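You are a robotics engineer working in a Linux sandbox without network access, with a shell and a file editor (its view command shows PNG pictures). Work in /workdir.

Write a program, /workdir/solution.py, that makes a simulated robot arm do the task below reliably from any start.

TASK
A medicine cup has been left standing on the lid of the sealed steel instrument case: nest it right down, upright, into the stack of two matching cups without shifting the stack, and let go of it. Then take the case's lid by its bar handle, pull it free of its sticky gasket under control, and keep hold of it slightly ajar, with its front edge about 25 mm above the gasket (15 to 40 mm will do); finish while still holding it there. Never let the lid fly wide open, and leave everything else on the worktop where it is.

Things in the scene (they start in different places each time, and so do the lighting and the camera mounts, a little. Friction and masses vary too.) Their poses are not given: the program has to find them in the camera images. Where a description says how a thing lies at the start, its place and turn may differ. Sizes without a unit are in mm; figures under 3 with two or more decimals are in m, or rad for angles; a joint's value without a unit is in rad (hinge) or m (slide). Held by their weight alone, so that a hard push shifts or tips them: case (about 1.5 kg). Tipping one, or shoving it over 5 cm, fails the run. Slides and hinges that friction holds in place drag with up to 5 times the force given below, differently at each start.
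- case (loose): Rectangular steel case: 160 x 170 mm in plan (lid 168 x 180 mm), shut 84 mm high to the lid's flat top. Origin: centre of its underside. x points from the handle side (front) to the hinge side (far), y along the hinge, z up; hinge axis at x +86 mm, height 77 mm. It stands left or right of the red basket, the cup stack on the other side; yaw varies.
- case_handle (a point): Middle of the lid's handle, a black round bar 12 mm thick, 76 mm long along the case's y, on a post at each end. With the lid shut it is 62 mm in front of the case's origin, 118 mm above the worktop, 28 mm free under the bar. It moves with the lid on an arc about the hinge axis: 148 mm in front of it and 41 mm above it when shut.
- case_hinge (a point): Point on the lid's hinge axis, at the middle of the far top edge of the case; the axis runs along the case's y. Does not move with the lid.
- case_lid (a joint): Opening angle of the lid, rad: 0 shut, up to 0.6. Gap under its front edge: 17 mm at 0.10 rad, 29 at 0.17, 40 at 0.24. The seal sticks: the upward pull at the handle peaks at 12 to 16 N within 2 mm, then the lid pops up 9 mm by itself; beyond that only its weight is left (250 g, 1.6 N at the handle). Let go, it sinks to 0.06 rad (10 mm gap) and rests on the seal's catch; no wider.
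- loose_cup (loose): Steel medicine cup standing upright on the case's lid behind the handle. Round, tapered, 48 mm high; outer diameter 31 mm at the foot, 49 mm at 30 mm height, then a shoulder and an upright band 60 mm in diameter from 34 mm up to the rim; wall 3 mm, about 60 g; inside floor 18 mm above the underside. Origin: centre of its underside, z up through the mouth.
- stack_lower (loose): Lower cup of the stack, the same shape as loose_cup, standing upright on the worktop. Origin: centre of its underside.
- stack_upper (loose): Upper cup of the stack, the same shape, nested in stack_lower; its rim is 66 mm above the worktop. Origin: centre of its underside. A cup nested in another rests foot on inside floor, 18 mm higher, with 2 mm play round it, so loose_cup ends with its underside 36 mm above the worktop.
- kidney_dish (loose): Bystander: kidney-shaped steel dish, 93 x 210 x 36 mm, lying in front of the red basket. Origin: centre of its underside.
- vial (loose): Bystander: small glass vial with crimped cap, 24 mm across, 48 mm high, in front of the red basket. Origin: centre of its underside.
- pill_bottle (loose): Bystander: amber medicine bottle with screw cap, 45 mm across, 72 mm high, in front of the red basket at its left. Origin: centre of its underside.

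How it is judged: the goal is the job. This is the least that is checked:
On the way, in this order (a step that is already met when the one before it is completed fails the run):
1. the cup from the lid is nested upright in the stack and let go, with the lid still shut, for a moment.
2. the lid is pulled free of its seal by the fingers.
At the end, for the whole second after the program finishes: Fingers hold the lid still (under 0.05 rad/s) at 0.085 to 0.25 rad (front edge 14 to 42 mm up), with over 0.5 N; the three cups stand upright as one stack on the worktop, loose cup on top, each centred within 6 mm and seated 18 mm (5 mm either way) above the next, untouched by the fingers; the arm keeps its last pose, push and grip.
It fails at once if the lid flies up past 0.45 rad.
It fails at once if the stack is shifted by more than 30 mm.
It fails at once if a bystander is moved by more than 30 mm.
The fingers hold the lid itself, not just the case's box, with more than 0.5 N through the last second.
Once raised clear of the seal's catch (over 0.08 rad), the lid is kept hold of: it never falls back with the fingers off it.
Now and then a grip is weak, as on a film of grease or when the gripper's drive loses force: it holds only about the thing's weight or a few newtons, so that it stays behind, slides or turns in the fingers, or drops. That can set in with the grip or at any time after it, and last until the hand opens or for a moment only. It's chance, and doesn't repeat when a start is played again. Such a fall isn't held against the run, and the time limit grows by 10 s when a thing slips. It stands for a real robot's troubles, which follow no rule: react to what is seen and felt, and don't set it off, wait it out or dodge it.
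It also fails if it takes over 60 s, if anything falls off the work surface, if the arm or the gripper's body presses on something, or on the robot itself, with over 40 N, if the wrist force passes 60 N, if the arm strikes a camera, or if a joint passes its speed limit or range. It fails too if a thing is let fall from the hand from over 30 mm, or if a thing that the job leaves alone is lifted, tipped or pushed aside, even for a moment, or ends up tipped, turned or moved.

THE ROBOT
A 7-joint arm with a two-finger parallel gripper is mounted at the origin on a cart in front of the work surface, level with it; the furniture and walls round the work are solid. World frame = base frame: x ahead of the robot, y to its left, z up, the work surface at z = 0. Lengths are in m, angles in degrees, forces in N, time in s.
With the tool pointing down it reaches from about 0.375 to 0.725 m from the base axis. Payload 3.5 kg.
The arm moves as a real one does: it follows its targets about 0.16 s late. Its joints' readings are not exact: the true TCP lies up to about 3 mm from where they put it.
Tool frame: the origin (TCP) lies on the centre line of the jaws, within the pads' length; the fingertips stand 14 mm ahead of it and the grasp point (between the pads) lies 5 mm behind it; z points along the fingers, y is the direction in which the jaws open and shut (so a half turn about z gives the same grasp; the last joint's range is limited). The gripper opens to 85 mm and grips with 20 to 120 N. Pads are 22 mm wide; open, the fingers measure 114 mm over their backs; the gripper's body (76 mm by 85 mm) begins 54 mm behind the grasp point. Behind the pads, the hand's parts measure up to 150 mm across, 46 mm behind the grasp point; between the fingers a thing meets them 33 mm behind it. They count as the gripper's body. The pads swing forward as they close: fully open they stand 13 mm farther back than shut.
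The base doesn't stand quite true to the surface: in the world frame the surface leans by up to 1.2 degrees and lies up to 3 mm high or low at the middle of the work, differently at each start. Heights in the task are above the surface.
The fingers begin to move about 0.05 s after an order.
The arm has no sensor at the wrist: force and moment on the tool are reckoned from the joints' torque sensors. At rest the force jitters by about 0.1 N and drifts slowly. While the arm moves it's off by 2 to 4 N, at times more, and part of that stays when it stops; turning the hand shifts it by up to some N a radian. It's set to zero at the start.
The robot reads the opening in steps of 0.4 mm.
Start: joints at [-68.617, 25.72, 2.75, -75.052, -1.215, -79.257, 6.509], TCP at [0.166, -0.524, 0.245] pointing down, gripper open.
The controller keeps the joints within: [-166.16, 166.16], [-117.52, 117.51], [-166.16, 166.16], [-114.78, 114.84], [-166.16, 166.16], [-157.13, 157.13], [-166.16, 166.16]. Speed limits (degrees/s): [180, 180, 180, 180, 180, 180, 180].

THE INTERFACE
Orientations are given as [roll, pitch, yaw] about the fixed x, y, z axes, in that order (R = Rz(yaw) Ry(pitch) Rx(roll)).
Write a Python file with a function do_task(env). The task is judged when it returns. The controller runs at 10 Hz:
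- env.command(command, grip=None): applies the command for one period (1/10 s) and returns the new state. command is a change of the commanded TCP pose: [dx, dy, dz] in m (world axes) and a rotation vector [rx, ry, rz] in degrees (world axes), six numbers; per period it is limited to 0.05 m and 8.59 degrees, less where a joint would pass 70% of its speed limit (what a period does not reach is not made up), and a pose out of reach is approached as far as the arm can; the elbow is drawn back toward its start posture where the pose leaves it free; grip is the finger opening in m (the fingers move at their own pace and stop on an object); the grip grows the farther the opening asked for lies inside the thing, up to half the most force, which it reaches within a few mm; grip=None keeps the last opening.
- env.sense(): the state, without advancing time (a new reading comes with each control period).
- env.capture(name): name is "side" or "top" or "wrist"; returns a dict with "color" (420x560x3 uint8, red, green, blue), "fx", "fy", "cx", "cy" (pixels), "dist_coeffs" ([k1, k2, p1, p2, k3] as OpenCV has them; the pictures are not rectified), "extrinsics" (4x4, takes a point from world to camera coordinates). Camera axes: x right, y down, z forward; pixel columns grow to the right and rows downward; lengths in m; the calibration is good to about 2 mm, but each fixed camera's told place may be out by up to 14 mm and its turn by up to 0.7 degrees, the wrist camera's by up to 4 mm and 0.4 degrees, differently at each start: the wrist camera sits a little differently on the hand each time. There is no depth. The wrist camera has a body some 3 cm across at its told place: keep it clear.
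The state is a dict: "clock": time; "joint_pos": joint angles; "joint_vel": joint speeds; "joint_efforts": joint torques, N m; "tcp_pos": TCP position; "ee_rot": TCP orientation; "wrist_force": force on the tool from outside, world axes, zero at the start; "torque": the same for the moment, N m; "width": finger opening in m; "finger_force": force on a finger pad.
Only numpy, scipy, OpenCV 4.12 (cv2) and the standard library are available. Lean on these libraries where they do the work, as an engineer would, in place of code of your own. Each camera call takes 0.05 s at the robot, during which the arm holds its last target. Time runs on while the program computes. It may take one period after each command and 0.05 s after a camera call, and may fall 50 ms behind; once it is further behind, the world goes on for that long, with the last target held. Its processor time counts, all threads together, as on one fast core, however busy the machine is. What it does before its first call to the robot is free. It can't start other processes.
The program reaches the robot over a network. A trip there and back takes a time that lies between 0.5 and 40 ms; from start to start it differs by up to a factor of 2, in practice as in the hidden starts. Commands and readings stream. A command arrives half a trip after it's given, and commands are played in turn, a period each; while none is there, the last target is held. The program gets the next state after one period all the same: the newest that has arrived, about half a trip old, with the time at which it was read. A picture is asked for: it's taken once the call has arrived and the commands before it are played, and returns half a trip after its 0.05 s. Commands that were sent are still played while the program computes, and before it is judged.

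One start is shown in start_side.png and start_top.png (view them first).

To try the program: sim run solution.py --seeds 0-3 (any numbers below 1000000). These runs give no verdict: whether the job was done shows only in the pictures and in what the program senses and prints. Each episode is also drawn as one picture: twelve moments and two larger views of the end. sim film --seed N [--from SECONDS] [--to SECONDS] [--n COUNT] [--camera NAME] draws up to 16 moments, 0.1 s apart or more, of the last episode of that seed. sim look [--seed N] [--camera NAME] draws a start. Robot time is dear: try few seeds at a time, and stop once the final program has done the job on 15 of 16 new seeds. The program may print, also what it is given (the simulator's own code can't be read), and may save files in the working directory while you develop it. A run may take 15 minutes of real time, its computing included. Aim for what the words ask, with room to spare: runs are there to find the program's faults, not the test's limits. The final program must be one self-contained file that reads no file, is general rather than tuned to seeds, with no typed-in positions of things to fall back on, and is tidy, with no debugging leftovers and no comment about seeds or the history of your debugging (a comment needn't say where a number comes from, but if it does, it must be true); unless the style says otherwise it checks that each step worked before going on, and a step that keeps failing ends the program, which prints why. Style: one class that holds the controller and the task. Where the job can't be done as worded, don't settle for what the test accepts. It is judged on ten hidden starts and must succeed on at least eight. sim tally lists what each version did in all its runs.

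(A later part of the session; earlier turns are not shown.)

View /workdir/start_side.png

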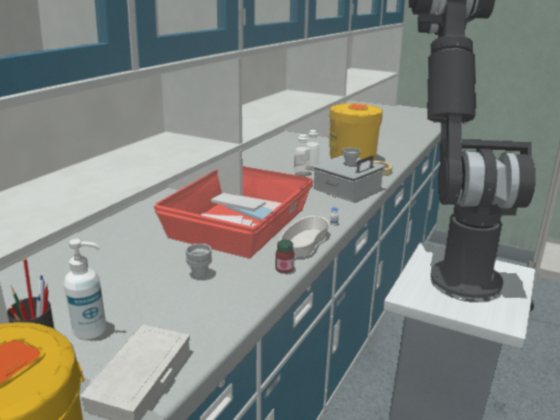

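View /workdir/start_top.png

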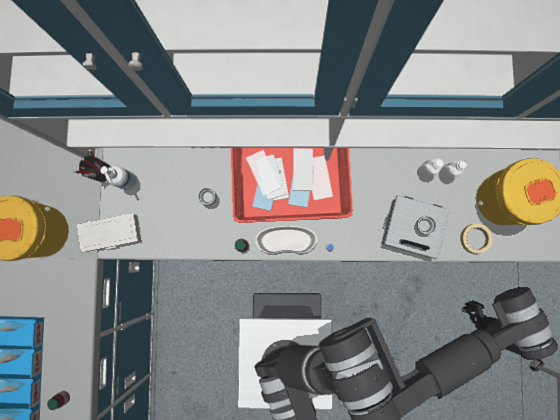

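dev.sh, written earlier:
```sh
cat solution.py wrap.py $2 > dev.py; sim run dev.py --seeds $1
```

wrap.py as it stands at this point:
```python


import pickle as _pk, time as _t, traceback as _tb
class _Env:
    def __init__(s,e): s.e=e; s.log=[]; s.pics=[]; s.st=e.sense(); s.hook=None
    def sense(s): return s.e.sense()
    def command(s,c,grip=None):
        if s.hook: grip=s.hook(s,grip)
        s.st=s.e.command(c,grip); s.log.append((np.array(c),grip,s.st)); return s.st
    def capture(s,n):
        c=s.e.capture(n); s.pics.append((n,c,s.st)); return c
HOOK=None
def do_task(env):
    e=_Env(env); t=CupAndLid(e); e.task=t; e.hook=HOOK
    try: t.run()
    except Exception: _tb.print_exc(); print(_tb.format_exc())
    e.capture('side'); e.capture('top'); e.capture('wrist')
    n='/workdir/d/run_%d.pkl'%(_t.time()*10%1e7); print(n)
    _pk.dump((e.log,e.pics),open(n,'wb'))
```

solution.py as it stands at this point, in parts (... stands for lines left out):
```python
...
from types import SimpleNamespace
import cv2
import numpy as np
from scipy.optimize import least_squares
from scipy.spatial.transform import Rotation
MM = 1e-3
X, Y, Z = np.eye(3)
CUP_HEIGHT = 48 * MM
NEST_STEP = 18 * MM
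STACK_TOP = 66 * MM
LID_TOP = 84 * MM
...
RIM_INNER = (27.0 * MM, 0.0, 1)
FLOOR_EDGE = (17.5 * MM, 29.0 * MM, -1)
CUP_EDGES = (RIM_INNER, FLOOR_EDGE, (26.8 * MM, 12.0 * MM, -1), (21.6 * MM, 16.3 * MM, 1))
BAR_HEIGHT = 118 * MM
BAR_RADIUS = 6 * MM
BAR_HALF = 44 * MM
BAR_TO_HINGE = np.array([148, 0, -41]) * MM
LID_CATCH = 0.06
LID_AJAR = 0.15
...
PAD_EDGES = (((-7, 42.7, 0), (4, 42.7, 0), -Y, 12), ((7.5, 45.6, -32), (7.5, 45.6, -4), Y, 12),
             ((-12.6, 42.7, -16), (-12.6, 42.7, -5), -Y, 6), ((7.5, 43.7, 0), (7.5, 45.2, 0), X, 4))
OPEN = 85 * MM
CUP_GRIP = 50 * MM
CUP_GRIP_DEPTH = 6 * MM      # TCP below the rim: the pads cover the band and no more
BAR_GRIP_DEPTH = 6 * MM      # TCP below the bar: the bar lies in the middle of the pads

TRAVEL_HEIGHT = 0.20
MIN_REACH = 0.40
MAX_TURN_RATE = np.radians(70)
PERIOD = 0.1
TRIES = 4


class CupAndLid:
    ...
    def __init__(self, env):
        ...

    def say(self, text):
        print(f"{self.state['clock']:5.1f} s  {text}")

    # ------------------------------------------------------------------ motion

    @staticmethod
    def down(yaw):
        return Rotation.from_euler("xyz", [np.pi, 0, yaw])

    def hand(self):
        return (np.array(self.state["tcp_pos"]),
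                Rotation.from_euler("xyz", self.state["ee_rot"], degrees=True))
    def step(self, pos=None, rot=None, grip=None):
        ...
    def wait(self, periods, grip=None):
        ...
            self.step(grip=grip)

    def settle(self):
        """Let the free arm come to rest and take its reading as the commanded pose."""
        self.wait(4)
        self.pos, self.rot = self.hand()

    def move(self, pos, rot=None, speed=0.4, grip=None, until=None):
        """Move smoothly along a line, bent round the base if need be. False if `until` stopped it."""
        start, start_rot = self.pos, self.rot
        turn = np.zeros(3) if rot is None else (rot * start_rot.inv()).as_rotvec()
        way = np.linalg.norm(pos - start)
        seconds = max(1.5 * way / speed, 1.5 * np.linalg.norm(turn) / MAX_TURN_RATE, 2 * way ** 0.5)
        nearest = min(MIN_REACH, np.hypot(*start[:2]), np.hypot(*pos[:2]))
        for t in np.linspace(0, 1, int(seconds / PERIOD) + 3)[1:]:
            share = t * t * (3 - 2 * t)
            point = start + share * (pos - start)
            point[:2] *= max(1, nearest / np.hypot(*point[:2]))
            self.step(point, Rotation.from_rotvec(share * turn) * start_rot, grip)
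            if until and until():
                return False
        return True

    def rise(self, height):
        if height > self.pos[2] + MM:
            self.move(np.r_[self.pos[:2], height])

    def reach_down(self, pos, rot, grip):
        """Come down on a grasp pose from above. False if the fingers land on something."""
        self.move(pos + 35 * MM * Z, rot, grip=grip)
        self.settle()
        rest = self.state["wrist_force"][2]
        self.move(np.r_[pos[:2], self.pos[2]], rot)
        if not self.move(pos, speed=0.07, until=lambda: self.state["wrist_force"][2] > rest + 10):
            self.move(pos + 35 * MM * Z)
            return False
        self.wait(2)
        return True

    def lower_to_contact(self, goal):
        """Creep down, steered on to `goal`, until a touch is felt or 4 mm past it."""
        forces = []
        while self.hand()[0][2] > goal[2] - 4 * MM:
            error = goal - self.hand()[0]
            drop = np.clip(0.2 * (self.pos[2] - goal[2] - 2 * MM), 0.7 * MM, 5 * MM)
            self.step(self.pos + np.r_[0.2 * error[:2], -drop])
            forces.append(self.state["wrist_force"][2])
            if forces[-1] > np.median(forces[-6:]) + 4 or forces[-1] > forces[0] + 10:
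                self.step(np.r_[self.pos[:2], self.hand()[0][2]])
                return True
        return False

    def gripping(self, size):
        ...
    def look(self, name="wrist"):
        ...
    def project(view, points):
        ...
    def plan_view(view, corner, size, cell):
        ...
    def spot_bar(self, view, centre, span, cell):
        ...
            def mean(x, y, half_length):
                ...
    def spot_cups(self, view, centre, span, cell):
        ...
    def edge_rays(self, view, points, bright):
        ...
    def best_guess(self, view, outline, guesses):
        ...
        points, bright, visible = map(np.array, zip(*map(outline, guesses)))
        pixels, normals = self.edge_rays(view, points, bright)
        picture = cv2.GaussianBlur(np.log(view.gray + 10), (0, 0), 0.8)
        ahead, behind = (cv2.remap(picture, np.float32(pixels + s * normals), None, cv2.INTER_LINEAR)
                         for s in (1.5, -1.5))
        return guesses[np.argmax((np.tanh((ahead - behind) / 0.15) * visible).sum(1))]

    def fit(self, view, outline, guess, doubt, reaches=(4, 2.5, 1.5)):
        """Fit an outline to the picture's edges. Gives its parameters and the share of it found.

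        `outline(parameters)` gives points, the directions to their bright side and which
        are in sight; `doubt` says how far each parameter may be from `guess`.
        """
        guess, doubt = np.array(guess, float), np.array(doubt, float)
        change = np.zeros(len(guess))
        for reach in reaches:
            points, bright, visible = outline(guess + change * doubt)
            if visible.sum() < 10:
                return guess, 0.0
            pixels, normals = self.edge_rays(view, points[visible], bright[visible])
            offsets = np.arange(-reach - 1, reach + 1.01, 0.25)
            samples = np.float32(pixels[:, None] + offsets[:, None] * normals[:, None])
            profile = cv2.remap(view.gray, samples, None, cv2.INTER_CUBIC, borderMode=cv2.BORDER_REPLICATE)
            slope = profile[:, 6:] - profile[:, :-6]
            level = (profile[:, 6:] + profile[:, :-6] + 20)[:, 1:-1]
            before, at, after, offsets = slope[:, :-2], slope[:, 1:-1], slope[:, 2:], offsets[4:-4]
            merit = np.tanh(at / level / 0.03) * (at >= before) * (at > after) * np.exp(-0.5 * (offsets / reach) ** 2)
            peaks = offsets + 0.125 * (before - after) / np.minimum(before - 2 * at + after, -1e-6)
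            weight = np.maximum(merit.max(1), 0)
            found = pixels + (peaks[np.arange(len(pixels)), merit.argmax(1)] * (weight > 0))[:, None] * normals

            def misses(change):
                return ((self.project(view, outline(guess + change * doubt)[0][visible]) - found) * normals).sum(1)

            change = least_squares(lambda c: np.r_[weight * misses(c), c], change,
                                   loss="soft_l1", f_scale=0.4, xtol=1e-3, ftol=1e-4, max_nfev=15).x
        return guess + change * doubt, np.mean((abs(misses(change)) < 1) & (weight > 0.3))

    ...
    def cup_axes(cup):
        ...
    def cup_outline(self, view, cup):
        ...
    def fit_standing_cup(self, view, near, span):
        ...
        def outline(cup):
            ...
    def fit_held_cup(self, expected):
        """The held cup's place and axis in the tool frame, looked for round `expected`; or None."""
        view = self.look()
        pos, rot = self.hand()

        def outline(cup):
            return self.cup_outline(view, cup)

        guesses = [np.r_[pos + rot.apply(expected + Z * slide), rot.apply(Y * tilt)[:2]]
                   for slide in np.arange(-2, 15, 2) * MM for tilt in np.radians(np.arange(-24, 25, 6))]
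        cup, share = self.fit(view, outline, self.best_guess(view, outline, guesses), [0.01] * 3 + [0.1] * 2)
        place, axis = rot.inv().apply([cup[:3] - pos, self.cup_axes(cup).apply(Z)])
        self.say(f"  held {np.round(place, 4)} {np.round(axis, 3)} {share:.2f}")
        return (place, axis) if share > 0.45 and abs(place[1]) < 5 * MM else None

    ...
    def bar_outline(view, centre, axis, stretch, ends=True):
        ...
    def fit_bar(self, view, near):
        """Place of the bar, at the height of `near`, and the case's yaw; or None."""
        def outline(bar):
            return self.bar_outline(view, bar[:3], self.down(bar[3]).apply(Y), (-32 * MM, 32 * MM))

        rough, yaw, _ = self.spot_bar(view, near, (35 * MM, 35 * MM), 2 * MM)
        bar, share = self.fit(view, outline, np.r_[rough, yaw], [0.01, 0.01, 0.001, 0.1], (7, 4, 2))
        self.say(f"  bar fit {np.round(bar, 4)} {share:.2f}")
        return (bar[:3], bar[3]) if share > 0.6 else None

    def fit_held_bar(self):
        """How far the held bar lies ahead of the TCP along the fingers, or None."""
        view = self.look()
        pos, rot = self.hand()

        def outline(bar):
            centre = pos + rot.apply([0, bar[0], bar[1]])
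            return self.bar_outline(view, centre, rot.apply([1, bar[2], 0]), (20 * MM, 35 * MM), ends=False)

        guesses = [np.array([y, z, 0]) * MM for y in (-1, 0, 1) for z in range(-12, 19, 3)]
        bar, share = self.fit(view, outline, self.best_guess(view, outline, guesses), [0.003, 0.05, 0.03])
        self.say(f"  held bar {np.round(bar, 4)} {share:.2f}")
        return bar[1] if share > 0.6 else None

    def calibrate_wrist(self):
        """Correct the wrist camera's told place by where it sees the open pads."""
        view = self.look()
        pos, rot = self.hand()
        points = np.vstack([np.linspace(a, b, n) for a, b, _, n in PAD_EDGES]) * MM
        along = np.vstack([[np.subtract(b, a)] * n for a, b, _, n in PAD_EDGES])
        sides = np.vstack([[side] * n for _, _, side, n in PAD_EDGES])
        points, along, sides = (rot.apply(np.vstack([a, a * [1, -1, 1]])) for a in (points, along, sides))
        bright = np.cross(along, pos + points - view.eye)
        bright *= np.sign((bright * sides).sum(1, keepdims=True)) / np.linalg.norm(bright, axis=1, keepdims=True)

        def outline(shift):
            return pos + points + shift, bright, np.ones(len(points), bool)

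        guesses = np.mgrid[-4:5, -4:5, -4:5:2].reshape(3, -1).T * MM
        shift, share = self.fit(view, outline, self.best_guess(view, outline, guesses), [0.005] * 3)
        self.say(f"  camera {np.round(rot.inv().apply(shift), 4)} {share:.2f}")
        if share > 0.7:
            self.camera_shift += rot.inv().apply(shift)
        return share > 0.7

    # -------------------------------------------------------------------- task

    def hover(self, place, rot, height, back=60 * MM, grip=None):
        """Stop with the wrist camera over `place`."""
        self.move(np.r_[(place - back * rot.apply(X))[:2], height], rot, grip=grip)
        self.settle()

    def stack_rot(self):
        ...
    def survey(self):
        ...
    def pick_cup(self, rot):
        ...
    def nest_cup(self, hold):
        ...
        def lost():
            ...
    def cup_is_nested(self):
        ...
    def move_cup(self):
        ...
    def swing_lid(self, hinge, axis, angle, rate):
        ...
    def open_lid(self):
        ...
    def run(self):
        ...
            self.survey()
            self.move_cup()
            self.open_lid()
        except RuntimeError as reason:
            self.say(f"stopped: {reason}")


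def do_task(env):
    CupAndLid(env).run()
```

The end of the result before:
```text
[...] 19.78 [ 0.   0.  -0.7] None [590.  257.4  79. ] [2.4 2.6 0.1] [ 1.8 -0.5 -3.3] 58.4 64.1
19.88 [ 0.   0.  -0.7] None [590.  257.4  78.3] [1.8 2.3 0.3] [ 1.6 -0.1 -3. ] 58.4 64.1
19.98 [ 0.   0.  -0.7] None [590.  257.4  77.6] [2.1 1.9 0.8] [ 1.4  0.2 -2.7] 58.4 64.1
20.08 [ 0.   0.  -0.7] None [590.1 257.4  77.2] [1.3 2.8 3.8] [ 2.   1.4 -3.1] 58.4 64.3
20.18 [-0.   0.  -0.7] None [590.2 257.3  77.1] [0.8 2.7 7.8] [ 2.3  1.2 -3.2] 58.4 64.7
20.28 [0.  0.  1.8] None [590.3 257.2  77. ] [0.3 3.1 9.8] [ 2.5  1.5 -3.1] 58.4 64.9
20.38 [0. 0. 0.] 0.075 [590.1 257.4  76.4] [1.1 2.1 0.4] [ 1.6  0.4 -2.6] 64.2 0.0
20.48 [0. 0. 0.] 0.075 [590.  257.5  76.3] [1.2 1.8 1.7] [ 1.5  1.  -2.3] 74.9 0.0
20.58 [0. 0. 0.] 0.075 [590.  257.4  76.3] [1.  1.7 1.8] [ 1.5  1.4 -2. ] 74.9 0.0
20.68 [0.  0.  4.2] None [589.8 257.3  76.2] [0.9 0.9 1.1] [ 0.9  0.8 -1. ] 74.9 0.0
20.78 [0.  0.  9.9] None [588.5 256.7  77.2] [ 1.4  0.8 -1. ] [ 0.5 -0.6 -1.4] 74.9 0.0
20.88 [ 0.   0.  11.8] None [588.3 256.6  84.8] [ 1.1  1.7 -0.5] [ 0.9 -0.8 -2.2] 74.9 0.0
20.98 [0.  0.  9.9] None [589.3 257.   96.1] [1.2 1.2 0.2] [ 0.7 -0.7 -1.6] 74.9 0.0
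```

```bash
cd /workdir; cat > drop1.py <<'E'

import os
def HOOK(e,grip):
    if grip==CUP_GRIP and not hasattr(e,'t0'):
        e.t0=e.st['clock']; e.T=float(open('/workdir/d/T').read())
    if hasattr(e,'t0') and not hasattr(e,'done'):
        if e.st['clock']>e.t0+e.T+.15: e.done=1; return CUP_GRIP
        if e.st['clock']>e.t0+e.T: return 0.062
    return grip
def _mc(self):
    hold = self.pick_cup(self.down(self.case_yaw)); self.nest_cup(hold)
    p=self.hand()[0]; print('lost at',p); self.wait(3); self.rise(.22)
    self.hover(np.array([.57,p[1],0]),self.down(0),.32,grip=OPEN); self.look(); raise RuntimeError('x')
CupAndLid.move_cup=_mc
E
i=0; for T in 1.4 2.0 2.3 2.6 2.9 3.2 3.6 4.3; do echo $T > d/T; i=$((i+1)); bash dev.sh $((30+i)) drop1.py | grep -E "seed.*ran|lost|pkl|Error|stopped"; done
python3 -c "
import pickle,glob,cv2,numpy as np
F=sorted(glob.glob('d/run_*'))[-8:]
im=[pickle.load(open(f,'rb'))[1][-1][1]['color'][...,::-1] for f in F]; im.append(im[0]*0)
cv2.imwrite('m.png',np.vstack([np.hstack(im[i:i+3]) for i in (0,3,6)]))"
```

View /workdir/m.png

```text
seed 31: ran (11.06 s, 0.15 s of it while the program computed)
      9.5 s  stopped: no handle is to be seen on the lid
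    /workdir/d/run_2188181.pkl
seed 32: ran (11.36 s, 0.15 s of it while the program computed)
      9.8 s  stopped: no handle is to be seen on the lid
    /workdir/d/run_2188575.pkl
seed 33: ran (19.07 s, 0.21 s of it while the program computed)
    lost at [ 0.46924687 -0.32888421  0.17828963]
     17.6 s  stopped: x
    /workdir/d/run_2189290.pkl
seed 34: ran (19.36 s, 0.19 s of it while the program computed)
    lost at [0.49352733 0.13401664 0.1750997 ]
     17.9 s  stopped: x
    /workdir/d/run_2189928.pkl
seed 35: ran (20.23 s, 0.07 s of it while the program computed)
    lost at [ 0.50478407 -0.17929337  0.17293   ]
     18.7 s  stopped: x
    /workdir/d/run_2190555.pkl
seed 36: ran (21.01 s, 0.14 s of it while the program computed)
    lost at [ 0.54474337 -0.10573838  0.17856613]
     19.5 s  stopped: x
    /workdir/d/run_2191191.pkl
seed 37: ran (21.54 s, 0.17 s of it while the program computed)
    lost at [0.51148634 0.19196285 0.18364787]
     20.0 s  stopped: x
    /workdir/d/run_2191899.pkl
seed 38: stopped at 5.30 s: the arm or the gripper's body pressed on something with over 40 N (arm wrist1 on glazed_cabinet_c7) (5.3 s, 0.09 s of it while the program computed)
```

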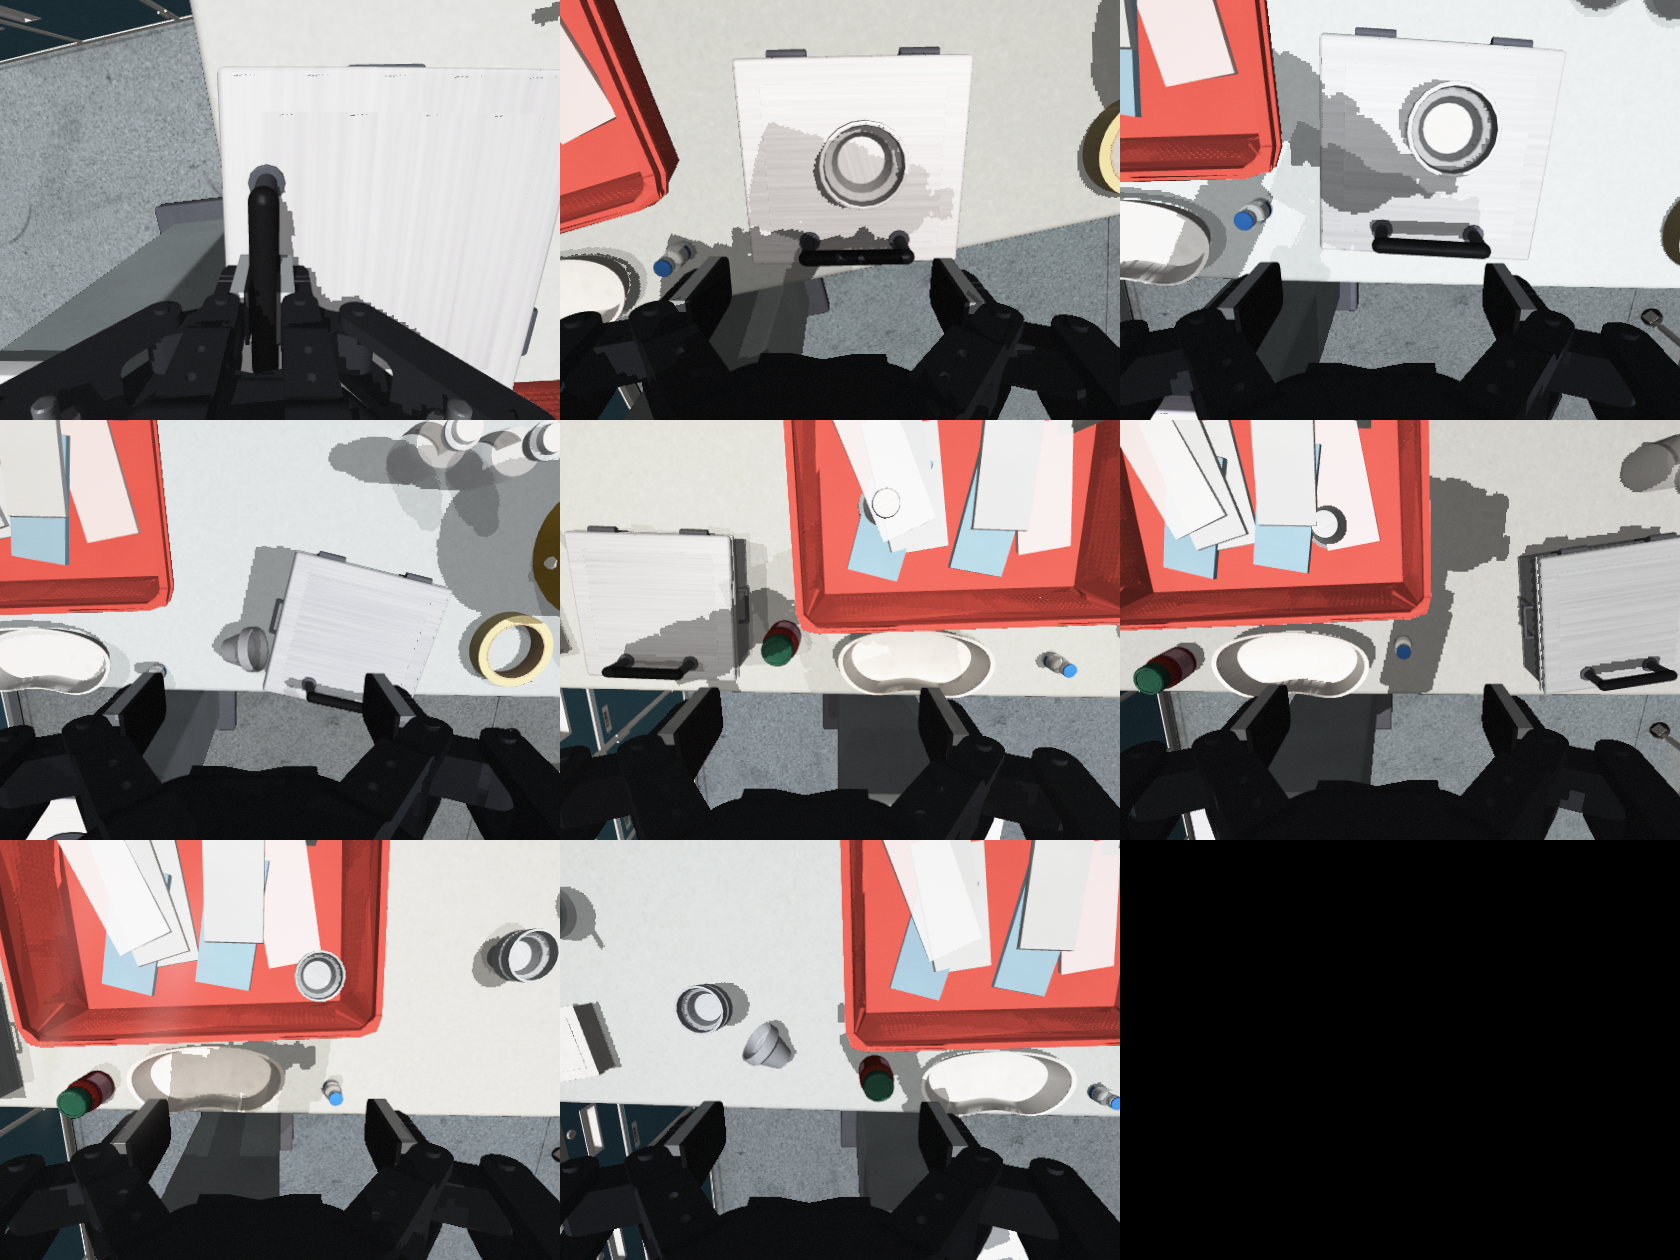

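```bash
cd /workdir; sim film --seed 38 --from 4.4 --to 5.3 --n 4 --camera side; sim film --seed 38 --from 4.4 --to 5.3 --n 4 --camera top; cat > rp.py <<'E'
import pickle,numpy as np,cv2
from solution import *
np.set_printoptions(precision=4,suppress=True,linewidth=200)
class E:
    def __init__(s,pics): s.p=pics; s.i=0
    def sense(s): return s.p[s.i][2]
    def capture(s,n): return s.p[s.i][1]
def load(f):
    log,pics=pickle.load(open(f,'rb')); e=E(pics); t=CupAndLid(e)
    def view(i,n='wrist'):
        e.i=i; t.state=e.sense(); return t.look(n)
    return t,view,log,pics
E
python3 - <<'E'
from rp import *
for f in ('d/run_2188181.pkl','d/run_2188575.pkl'):
    t,view,log,pics=load(f)
    b=t.spot_bar(view(0,'top'),np.array([0.47, 0, BAR_HEIGHT]), (0.17, 0.5), 3 * MM);print(b)
    v=view(4); print(t.spot_bar(v,b[0],(.035,.035),.002),t.spot_bar(v,b[0],(.06,.06),.002)); t.fit_bar(v,b[0])
E
```

```text
picture: /workdir/pics/part_0_38.png
picture: /workdir/pics/part_1_38.png
(array([ 0.435, -0.344,  0.118]), np.float64(-0.24434609527920614), 0.9572091102600098)
(array([ 0.426, -0.363,  0.118]), np.float64(-0.24434609527920614), 1.4754784107208252) (array([ 0.425, -0.364,  0.118]), np.float64(-0.24434609527920614), 1.4994792938232422)
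  9.5 s    bar fit [ 0.4246 -0.3614  0.1172 -0.3161] 0.53
(array([ 0.447, -0.308,  0.118]), np.float64(0.0), 1.461043119430542)
(array([ 0.446, -0.343,  0.118]), np.float64(0.0), 1.3303968906402588) (array([ 0.445, -0.344,  0.118]), np.float64(0.0), 1.2007815837860107)
  9.8 s    bar fit [ 0.4453 -0.3413  0.1179  0.0438] 0.34
```

View /workdir/pics/part_0_38.png

View /workdir/pics/part_1_38.png

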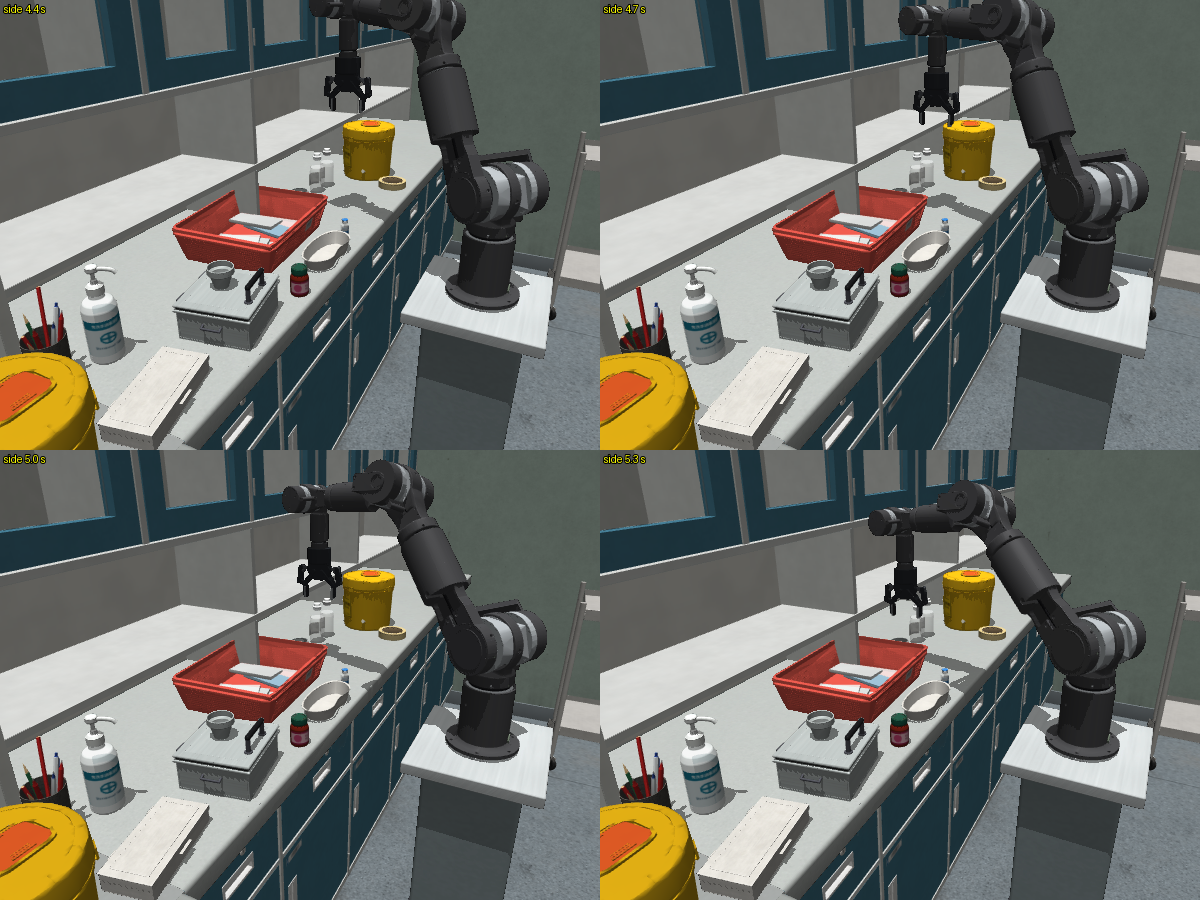

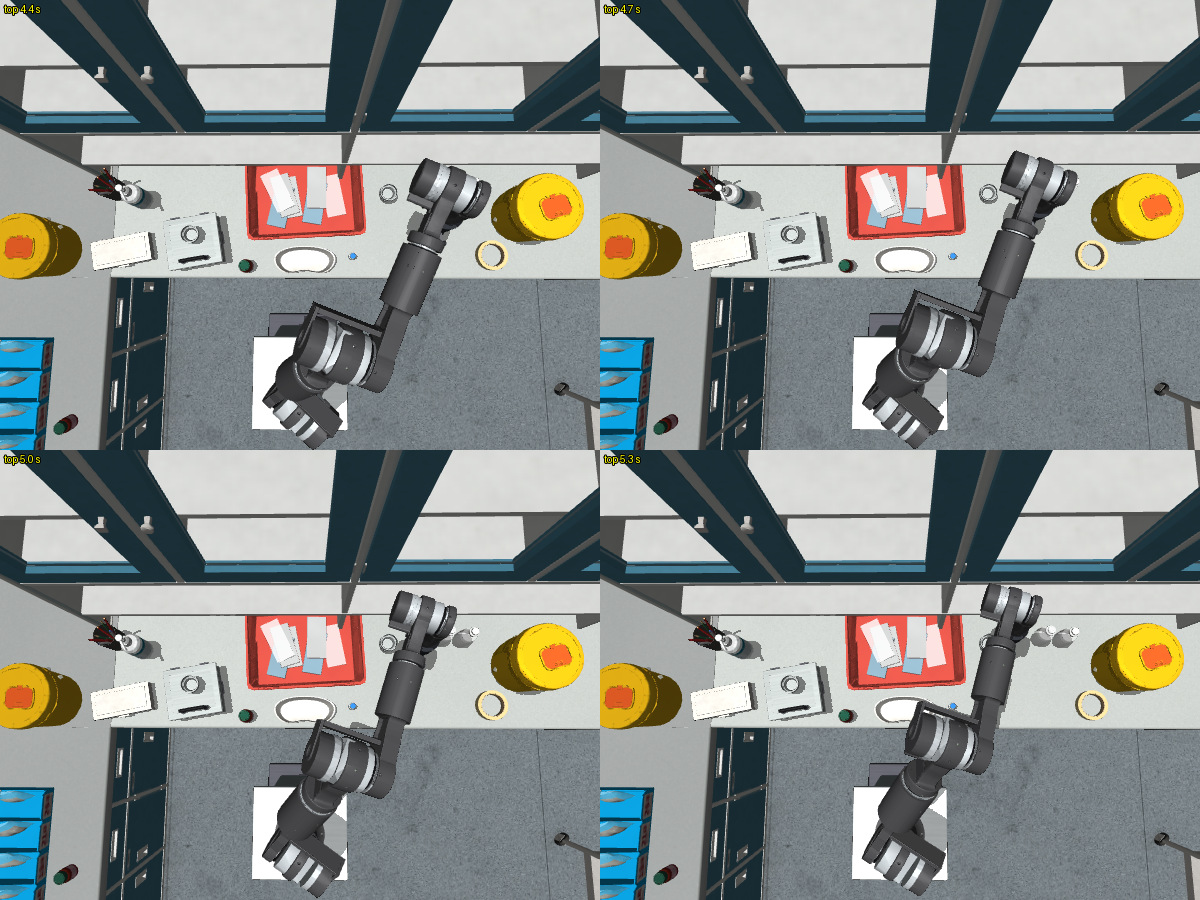

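```bash
cd /workdir; python3 - <<'E'
s=open('solution.py').read()
def sub(a,b,new):
    global s
    i=s.index(a); j=s.index(b,i) if b else len(s); s=s[:i]+new+s[j:]
def rep(a,b):
    global s
    assert a in s,a; s=s.replace(a,b)
rep("TRAVEL_HEIGHT = 0.20\n","LEAN = np.radians(15)        # with a cup the hand leans back, to keep the wrist off the wall cabinets\nTRAVEL_HEIGHT = 0.20\n")
sub("    def down(yaw):","    def hand(",'''    def down(yaw, lean=0.0):
        """Hand pointing down, camera toward `yaw`, leaning away from the camera's side."""
        return Rotation.from_euler("xyz", [np.pi, -lean, yaw])

''')
sub("    def move(self","    def rise(",'''    def move(self, pos, rot=None, speed=0.45, grip=None, via=(), until=None):
        """Move smoothly to a pose, rounding the corners at `via`. False if `until` stopped it."""
        start, start_rot = self.pos, self.rot
        legs = np.diff([start, *via, pos], axis=0)
        ways = np.linalg.norm(legs, axis=1)
        seconds = np.maximum(1.5 * ways / speed, 2 * np.sqrt(ways)) + PERIOD
        turn = np.zeros(3) if rot is None else (rot * start_rot.inv()).as_rotvec()
        main = len(legs) // 2
        seconds[main] = max(seconds[main], 1.5 * np.linalg.norm(turn) / MAX_TURN_RATE)
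        overlaps = np.minimum(0.25, np.minimum(seconds[:-1], seconds[1:]) / 2)
        begins = np.r_[0, np.cumsum(seconds[:-1] - overlaps)]
        nearest = min(MIN_REACH, np.hypot(*start[:2]), np.hypot(*pos[:2]))
        for t in np.arange(PERIOD, begins[-1] + seconds[-1] + PERIOD, PERIOD):
            done = np.clip((t - begins) / seconds, 0, 1)
            done = done * done * (3 - 2 * done)
            point = start + done @ legs
            point[:2] *= max(1, nearest / np.hypot(*point[:2]))
            self.step(point, Rotation.from_rotvec(done[main] * turn) * start_rot, grip)
            if until and until():
                return False
        return True

''')
sub("    def rise(","    def reach_down(",'''    def travel(self, pos, rot, height=TRAVEL_HEIGHT, **how):
        """Go up to `height`, across, and down to a pose."""
        via = [np.r_[p[:2], max(p[2], height)] for p in (self.pos, pos)]
        return self.move(pos, rot, via=via, **how)

''')
sub("    def reach_down(","    def lower_to_contact",'''    def reach_down(self, pos, rot):
        """Come down on a grasp pose from close above. False if the fingers land on something."""
        above = np.r_[pos[:2], self.pos[2]]
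        self.move(above, rot)
        rest = self.state["wrist_force"][2]
        if not self.move(pos, speed=0.07, until=lambda: self.state["wrist_force"][2] > rest + 10):
            self.move(above)
            return False
        self.settle()
        return True

''')
rep("reaches=(4, 2.5, 1.5)):","contrast=0.03, reaches=(4, 2.5, 1.5)):")
rep("level / 0.03","level / contrast")
rep("`doubt` says how far each parameter may be from `guess`.","`doubt` says how far each parameter may be from `guess`. Edges fainter\n        than `contrast` count less. Each round looks `reaches` pixels to either side.")
rep("0.001, 0.1], (7, 4, 2))","0.001, 0.1], 0.3, (10, 5, 2))")
rep("[0.003, 0.05, 0.03])","[0.003, 0.05, 0.03], 0.3)")
rep("[0.005] * 3)","[0.005] * 3, 0.15)")
sub("        guesses = [np.r_[pos + rot.apply(expected","        cup, share = self.fit(view, outline, self.best_guess(view, outline, guesses), [0.01] * 3 + [0.1]",
'''        guesses = [np.r_[pos + rot.apply(expected) - slide * Z, rot.apply(Y * tilt)[:2]]
                   for slide in np.arange(-2, 15, 2) * MM for tilt in np.radians(np.arange(-24, 25, 6))]
''')
sub("    def hover(self",None,'''    def hover(self, place, rot, height, back, clear=TRAVEL_HEIGHT, grip=OPEN):
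        """Stop at `height` with the TCP `back` behind `place`, so that the wrist camera sees it."""
        self.travel(np.r_[(place - back * rot.apply(X))[:2], height], rot, clear, grip=grip)
        self.settle()

    def stack_rot(self, lean=LEAN):
        """Turned half toward the basket, so that the jaws are clear of it."""
        return self.down(self.side * np.pi / 4, lean)

    def look_into_stack(self, near, span):
        self.hover(near, self.stack_rot(), self.stack[2] + 65 * MM, back=10 * MM, clear=0)
        return self.fit_standing_cup(self.look(), near, span)

    def find_case(self):
        self.bar, self.case_yaw, contrast = self.spot_bar(
            self.look("top"), np.array([0.47, 0, BAR_HEIGHT]), (0.17, 0.5), 3 * MM)
        if contrast < 0.15:
            raise RuntimeError("the top camera shows no handle")
        self.side = np.sign(self.bar[1])

    def find_stack(self):
        """Search the worktop on the side away from the case."""
        middle = np.array([0.49, -self.side * 0.31, STACK_TOP])
        self.hover(middle, self.down(self.side * np.pi / 2), 0.34, back=30 * MM)
        self.calibrate_wrist()
        view = self.look()
        for rough in self.spot_cups(view, middle, (0.17, 0.17), 2 * MM):
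            self.stack = self.fit_standing_cup(view, rough, 5 * MM)
            if self.stack is not None:
                self.stack = self.look_into_stack(self.stack, 15 * MM)
            if self.stack is not None:
                return
        raise RuntimeError("the stack is not to be found")

    def find_cup_on_lid(self):
        def behind_bar():
            return np.r_[(self.bar + 85 * MM * self.down(self.case_yaw).apply(X))[:2], LID_TOP + CUP_HEIGHT]

        self.hover(behind_bar(), self.down(self.case_yaw), 0.23, back=70 * MM)
        view = self.look()
        self.bar, self.case_yaw, _ = self.spot_bar(view, self.bar, (50 * MM, 50 * MM), 2 * MM)
        cup = self.fit_standing_cup(view, behind_bar(), 65 * MM)
        if cup is None:
            raise RuntimeError("no cup is to be seen on the lid")
        self.bar[2] = cup[2] - CUP_HEIGHT - LID_TOP + BAR_HEIGHT
        return cup

    def pick_cup(self, cup, yaw):
        """Grip a standing cup by its band and lift it a little. Gives its hold, or None."""
        rot = self.down(yaw, LEAN)
        self.hover(cup, rot, cup[2] + 40 * MM, back=0, clear=0)
        cup = self.fit_standing_cup(self.look(), cup, 15 * MM)
        if cup is None or not self.reach_down(cup - CUP_GRIP_DEPTH * Z, rot):
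            return None
        self.wait(4, CUP_GRIP)
        self.move(self.pos + 8 * MM * Z)
        self.wait(2)
        return self.fit_held_cup(rot.inv().apply(CUP_GRIP_DEPTH * Z)) if self.gripping(58 * MM) else None

    def nest_cup(self, hold):
        """Carry the held cup to the stack, seat it and let go. False if it is lost on the way."""
        def seat_pose(place, axis):
            rot = self.stack_rot(np.arctan2(axis[0], -axis[2]))
            return self.stack + NEST_STEP * Z - rot.apply(place), rot

        pos, rot = seat_pose(*hold)
        if not self.travel(pos + 25 * MM * Z, rot, self.bar[2] + CUP_HEIGHT + 8 * MM, speed=0.55,
                           until=lambda: not self.gripping(58 * MM)):
            return False
        self.settle()
        hold = self.fit_held_cup(hold[0]) if self.gripping(58 * MM) else None
        if hold is None:
            return False
        pos, rot = seat_pose(*hold)
        self.move(np.r_[pos[:2], self.pos[2]], rot)
        touched = self.lower_to_contact(pos)
        self.say(f"  touched {touched} {self.hand()[0] - pos}")
        self.wait(3, 75 * MM)
        return True

    def cup_is_nested(self):
        top = self.look_into_stack(self.stack + NEST_STEP * Z, 20 * MM)
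        if top is None:
            return False
        self.say(f"top of the stack has moved by {np.round((top - self.stack) / MM, 1)} mm")
        return abs(top[2] - self.stack[2] - NEST_STEP) < 4 * MM

    def move_cup(self):
        hold = self.pick_cup(self.find_cup_on_lid(), self.case_yaw)
        if hold is None or not self.nest_cup(hold) or not self.cup_is_nested():
            raise RuntimeError("cup")

    def swing_lid(self, hinge, angle, rate):
        """Carry the hand, and the lid with it, by `angle` about the hinge. False if that goes wrong."""
        count = int(abs(angle) / (rate * PERIOD)) + 1
        turn = Rotation.from_rotvec(-self.down(self.case_yaw).apply(Y) * angle / count)
        rest = self.state["wrist_force"]
        for _ in range(count):
            self.step(hinge + turn.apply(self.pos - hinge), turn * self.rot)
            if not self.gripping(11 * MM) or np.linalg.norm(self.state["wrist_force"] - rest) > 35:
                return False
        self.wait(3)
        return True

    def open_lid(self):
        rot = self.down(self.case_yaw + self.side * np.pi / 2)
        self.hover(self.bar, rot, self.bar[2] + 50 * MM, back=20 * MM, grip=40 * MM)
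        bar = self.fit_bar(self.look(), self.bar)
        if bar is None:
            raise RuntimeError("bar")
        self.bar, self.case_yaw = bar
        case = Rotation.from_euler("z", self.case_yaw)
        hinge = self.bar + case.apply(BAR_TO_HINGE)
        rot = self.down(self.case_yaw + self.side * np.pi / 2)
        if not self.reach_down(self.bar - BAR_GRIP_DEPTH * Z, rot):
            raise RuntimeError("bar2")
        self.wait(4, 0.0)
        self.fit_held_bar()
        self.swing_lid(hinge, LID_CATCH, 0.05)
        self.fit_held_bar()
        self.swing_lid(hinge, LID_AJAR - LID_CATCH, 0.1)
        self.fit_held_bar()
        self.wait(3)
        self.fit_held_bar()

    def run(self):
        try:
            self.find_case()
            self.find_stack()
            self.move_cup()
            self.open_lid()
        except RuntimeError as reason:
            self.say(f"stopped: {reason}")


def do_task(env):
    CupAndLid(env).run()
''')
open('solution.py','w').write(s)
w=open('wrap.py').read().replace("def do_task(env):\n","def do_task(env):\n    np.set_printoptions(precision=4,suppress=True,linewidth=200)\n")
w=w.replace("    e.capture('side')","    ff=[(round(s['clock'],1),round(s['finger_force'],1),round(s['width']*1e3,1)) for c,g,s in e.log if 0<s['finger_force']<50]; print('weak',ff[:12]); print('Fend',e.st['wrist_force'],'maxj',np.abs([s['joint_pos'] for c,g,s in e.log]).max(0).round())\n    e.capture('side')")
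open('wrap.py','w').write(w)
E
python3 -c "
from solution import *
print(CupAndLid.down(0,.26).apply([X,Z]), -CupAndLid.down(0).apply(Y))"; bash dev.sh 31,32,38
```

```text
[[ 9.66389978e-01  0.00000000e+00  2.57080552e-01]
 [ 2.57080552e-01 -1.22464680e-16 -9.66389978e-01]] [-0.0000000e+00  1.0000000e+00 -1.2246468e-16]
seed 31: ran (29.65 s, 0.17 s of it while the program computed)
  peaks (forces smoothed over 0.04 s; joint_speed as a share of its limit): {'wrist_N': 16.28, 'joint_speed': 0.56}
  printed:
      3.9 s    camera [0.0025 0.0035 0.0014] 1.00
      3.9 s    cup fit [ 0.5902  0.2445  0.07    0.0004 -0.0053] 0.98
      5.6 s    cup fit [ 0.5918  0.2448  0.07    0.0023 -0.0078] 0.99
      8.6 s    cup fit [ 0.4872 -0.3776  0.1303  0.0003 -0.0055] 1.00
      9.9 s    cup fit [ 0.4873 -0.3765  0.1296  0.0052 -0.0102] 1.00
     12.7 s    held [ 0.0011  0.0002 -0.0048] [ 0.246  0.011 -0.969] 0.97
     15.6 s    held [ 0.0012  0.0003 -0.0049] [ 0.243  0.009 -0.97 ] 0.99
     17.9 s    touched True [-0.0001  0.0001  0.0003]
     19.3 s    cup fit [ 0.5905  0.2454  0.0882  0.0034 -0.0096] 1.00
     19.3 s  top of the stack has moved by [-1.3  0.6 18.2] mm
     22.5 s    bar fit [ 0.4196 -0.3583  0.1213 -0.2273] 0.95
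     25.0 s    held bar [ 0.0003  0.001  -0.0069] 1.00
     26.5 s    held bar [ 0.0004  0.0015 -0.008 ] 1.00
     27.8 s    held bar [ 0.      0.0018 -0.0007] 1.00
     28.1 s    held bar [ 0.0001  0.0021 -0.0036] 1.00
    weak []
    Fend [-2.7663 -1.6287 -2.5304] maxj [ 68.  44.  33.  99.  27.  98. 139.]
    /workdir/d/run_2194702.pkl
seed 32: ran (30.85 s, 0.08 s of it while the program computed)
  peaks (forces smoothed over 0.04 s; joint_speed as a share of its limit): {'wrist_N': 15.26, 'joint_speed': 0.68}
  printed:
      3.8 s    camera [ 0.0008  0.0001 -0.0002] 1.00
      3.8 s    cup fit [ 0.4306  0.4106  0.0645  0.0006 -0.0005] 0.90
      5.5 s    cup fit [ 0.4274  0.4072  0.0661  0.0021 -0.0081] 1.00
      9.0 s    cup fit [ 0.5284 -0.348   0.1339  0.0003 -0.0039] 0.98
     10.3 s    cup fit [ 0.5289 -0.3466  0.1335  0.0032 -0.0038] 1.00
     13.0 s    held [ 0.0018  0.0002 -0.0055] [ 0.248  0.008 -0.969] 1.00
     16.3 s    held [ 0.0019  0.0003 -0.0054] [ 0.247  0.007 -0.969] 0.98
     18.6 s    touched True [-0.0002  0.      0.0003]
     20.0 s    cup fit [ 0.4263  0.4082  0.0843  0.0015 -0.0085] 0.99
     20.0 s  top of the stack has moved by [-1.1  1.  18.2] mm
     23.6 s    bar fit [ 0.4451 -0.3397  0.1199 -0.0592] 0.90
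     26.2 s    held bar [ 0.0001 -0.0036  0.004 ] 1.00
     27.7 s    held bar [ 0.0001 -0.0037  0.0038] 1.00
     29.0 s    held bar [-0.     -0.0028  0.0004] 1.00
     29.3 s    held bar [ 0.     -0.003  -0.0013] 1.00
    weak []
    Fend [-1.8985 -0.1769 -0.7633] maxj [ 69.  41.  33. 108.  27.  98. 139.]
    /workdir/d/run_2194834.pkl
seed 38: ran (24.93 s, 0.17 s of it while the program computed)
  peaks (forces smoothed over 0.04 s; joint_speed as a share of its limit): {'wrist_N': 8.33, 'joint_speed': 0.59}
  printed:
      4.2 s    camera [-0.0015  0.0013  0.0002] 1.00
      4.2 s    cup fit [ 0.6419 -0.3095  0.0729 -0.0022 -0.0015] 0.98
      6.0 s    cup fit [ 0.6398 -0.3063  0.0716 -0.0058 -0.0019] 0.99
      9.3 s    cup fit [ 0.4876  0.3555  0.1266 -0.0105 -0.0018] 1.00
     10.6 s    cup fit [ 0.4874  0.3564  0.1261 -0.0026 -0.0042] 0.99
     13.2 s    held [ 0.0033  0.0001 -0.0053] [ 0.249 -0.009 -0.969] 0.98
     16.3 s    held [ 0.0032 -0.0001 -0.0049] [ 0.251 -0.011 -0.968] 0.99
     18.5 s    touched True [ 0.0004 -0.0002  0.0001]
     19.9 s    cup fit [ 0.6397 -0.3065  0.0896 -0.0082 -0.0031] 0.99
     19.9 s  top of the stack has moved by [-0.1 -0.2 17.9] mm
     23.4 s    bar fit [0.4136 0.3232 0.1124 0.1523] 0.56
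     23.4 s  stopped: bar
    weak [(12.8, 25.6, 59.8)]
    Fend [0.2974 1.7795 0.7835] maxj [ 69.  51.  27.  96.  12.  98. 113.]
    /workdir/d/run_2194798.pkl
seed 31 drawn, picture: /workdir/pics/film_37_31.png
seed 32 drawn, picture: /workdir/pics/film_37_32.png
seed 38 drawn, picture: /workdir/pics/film_37_38.png
3 run
```

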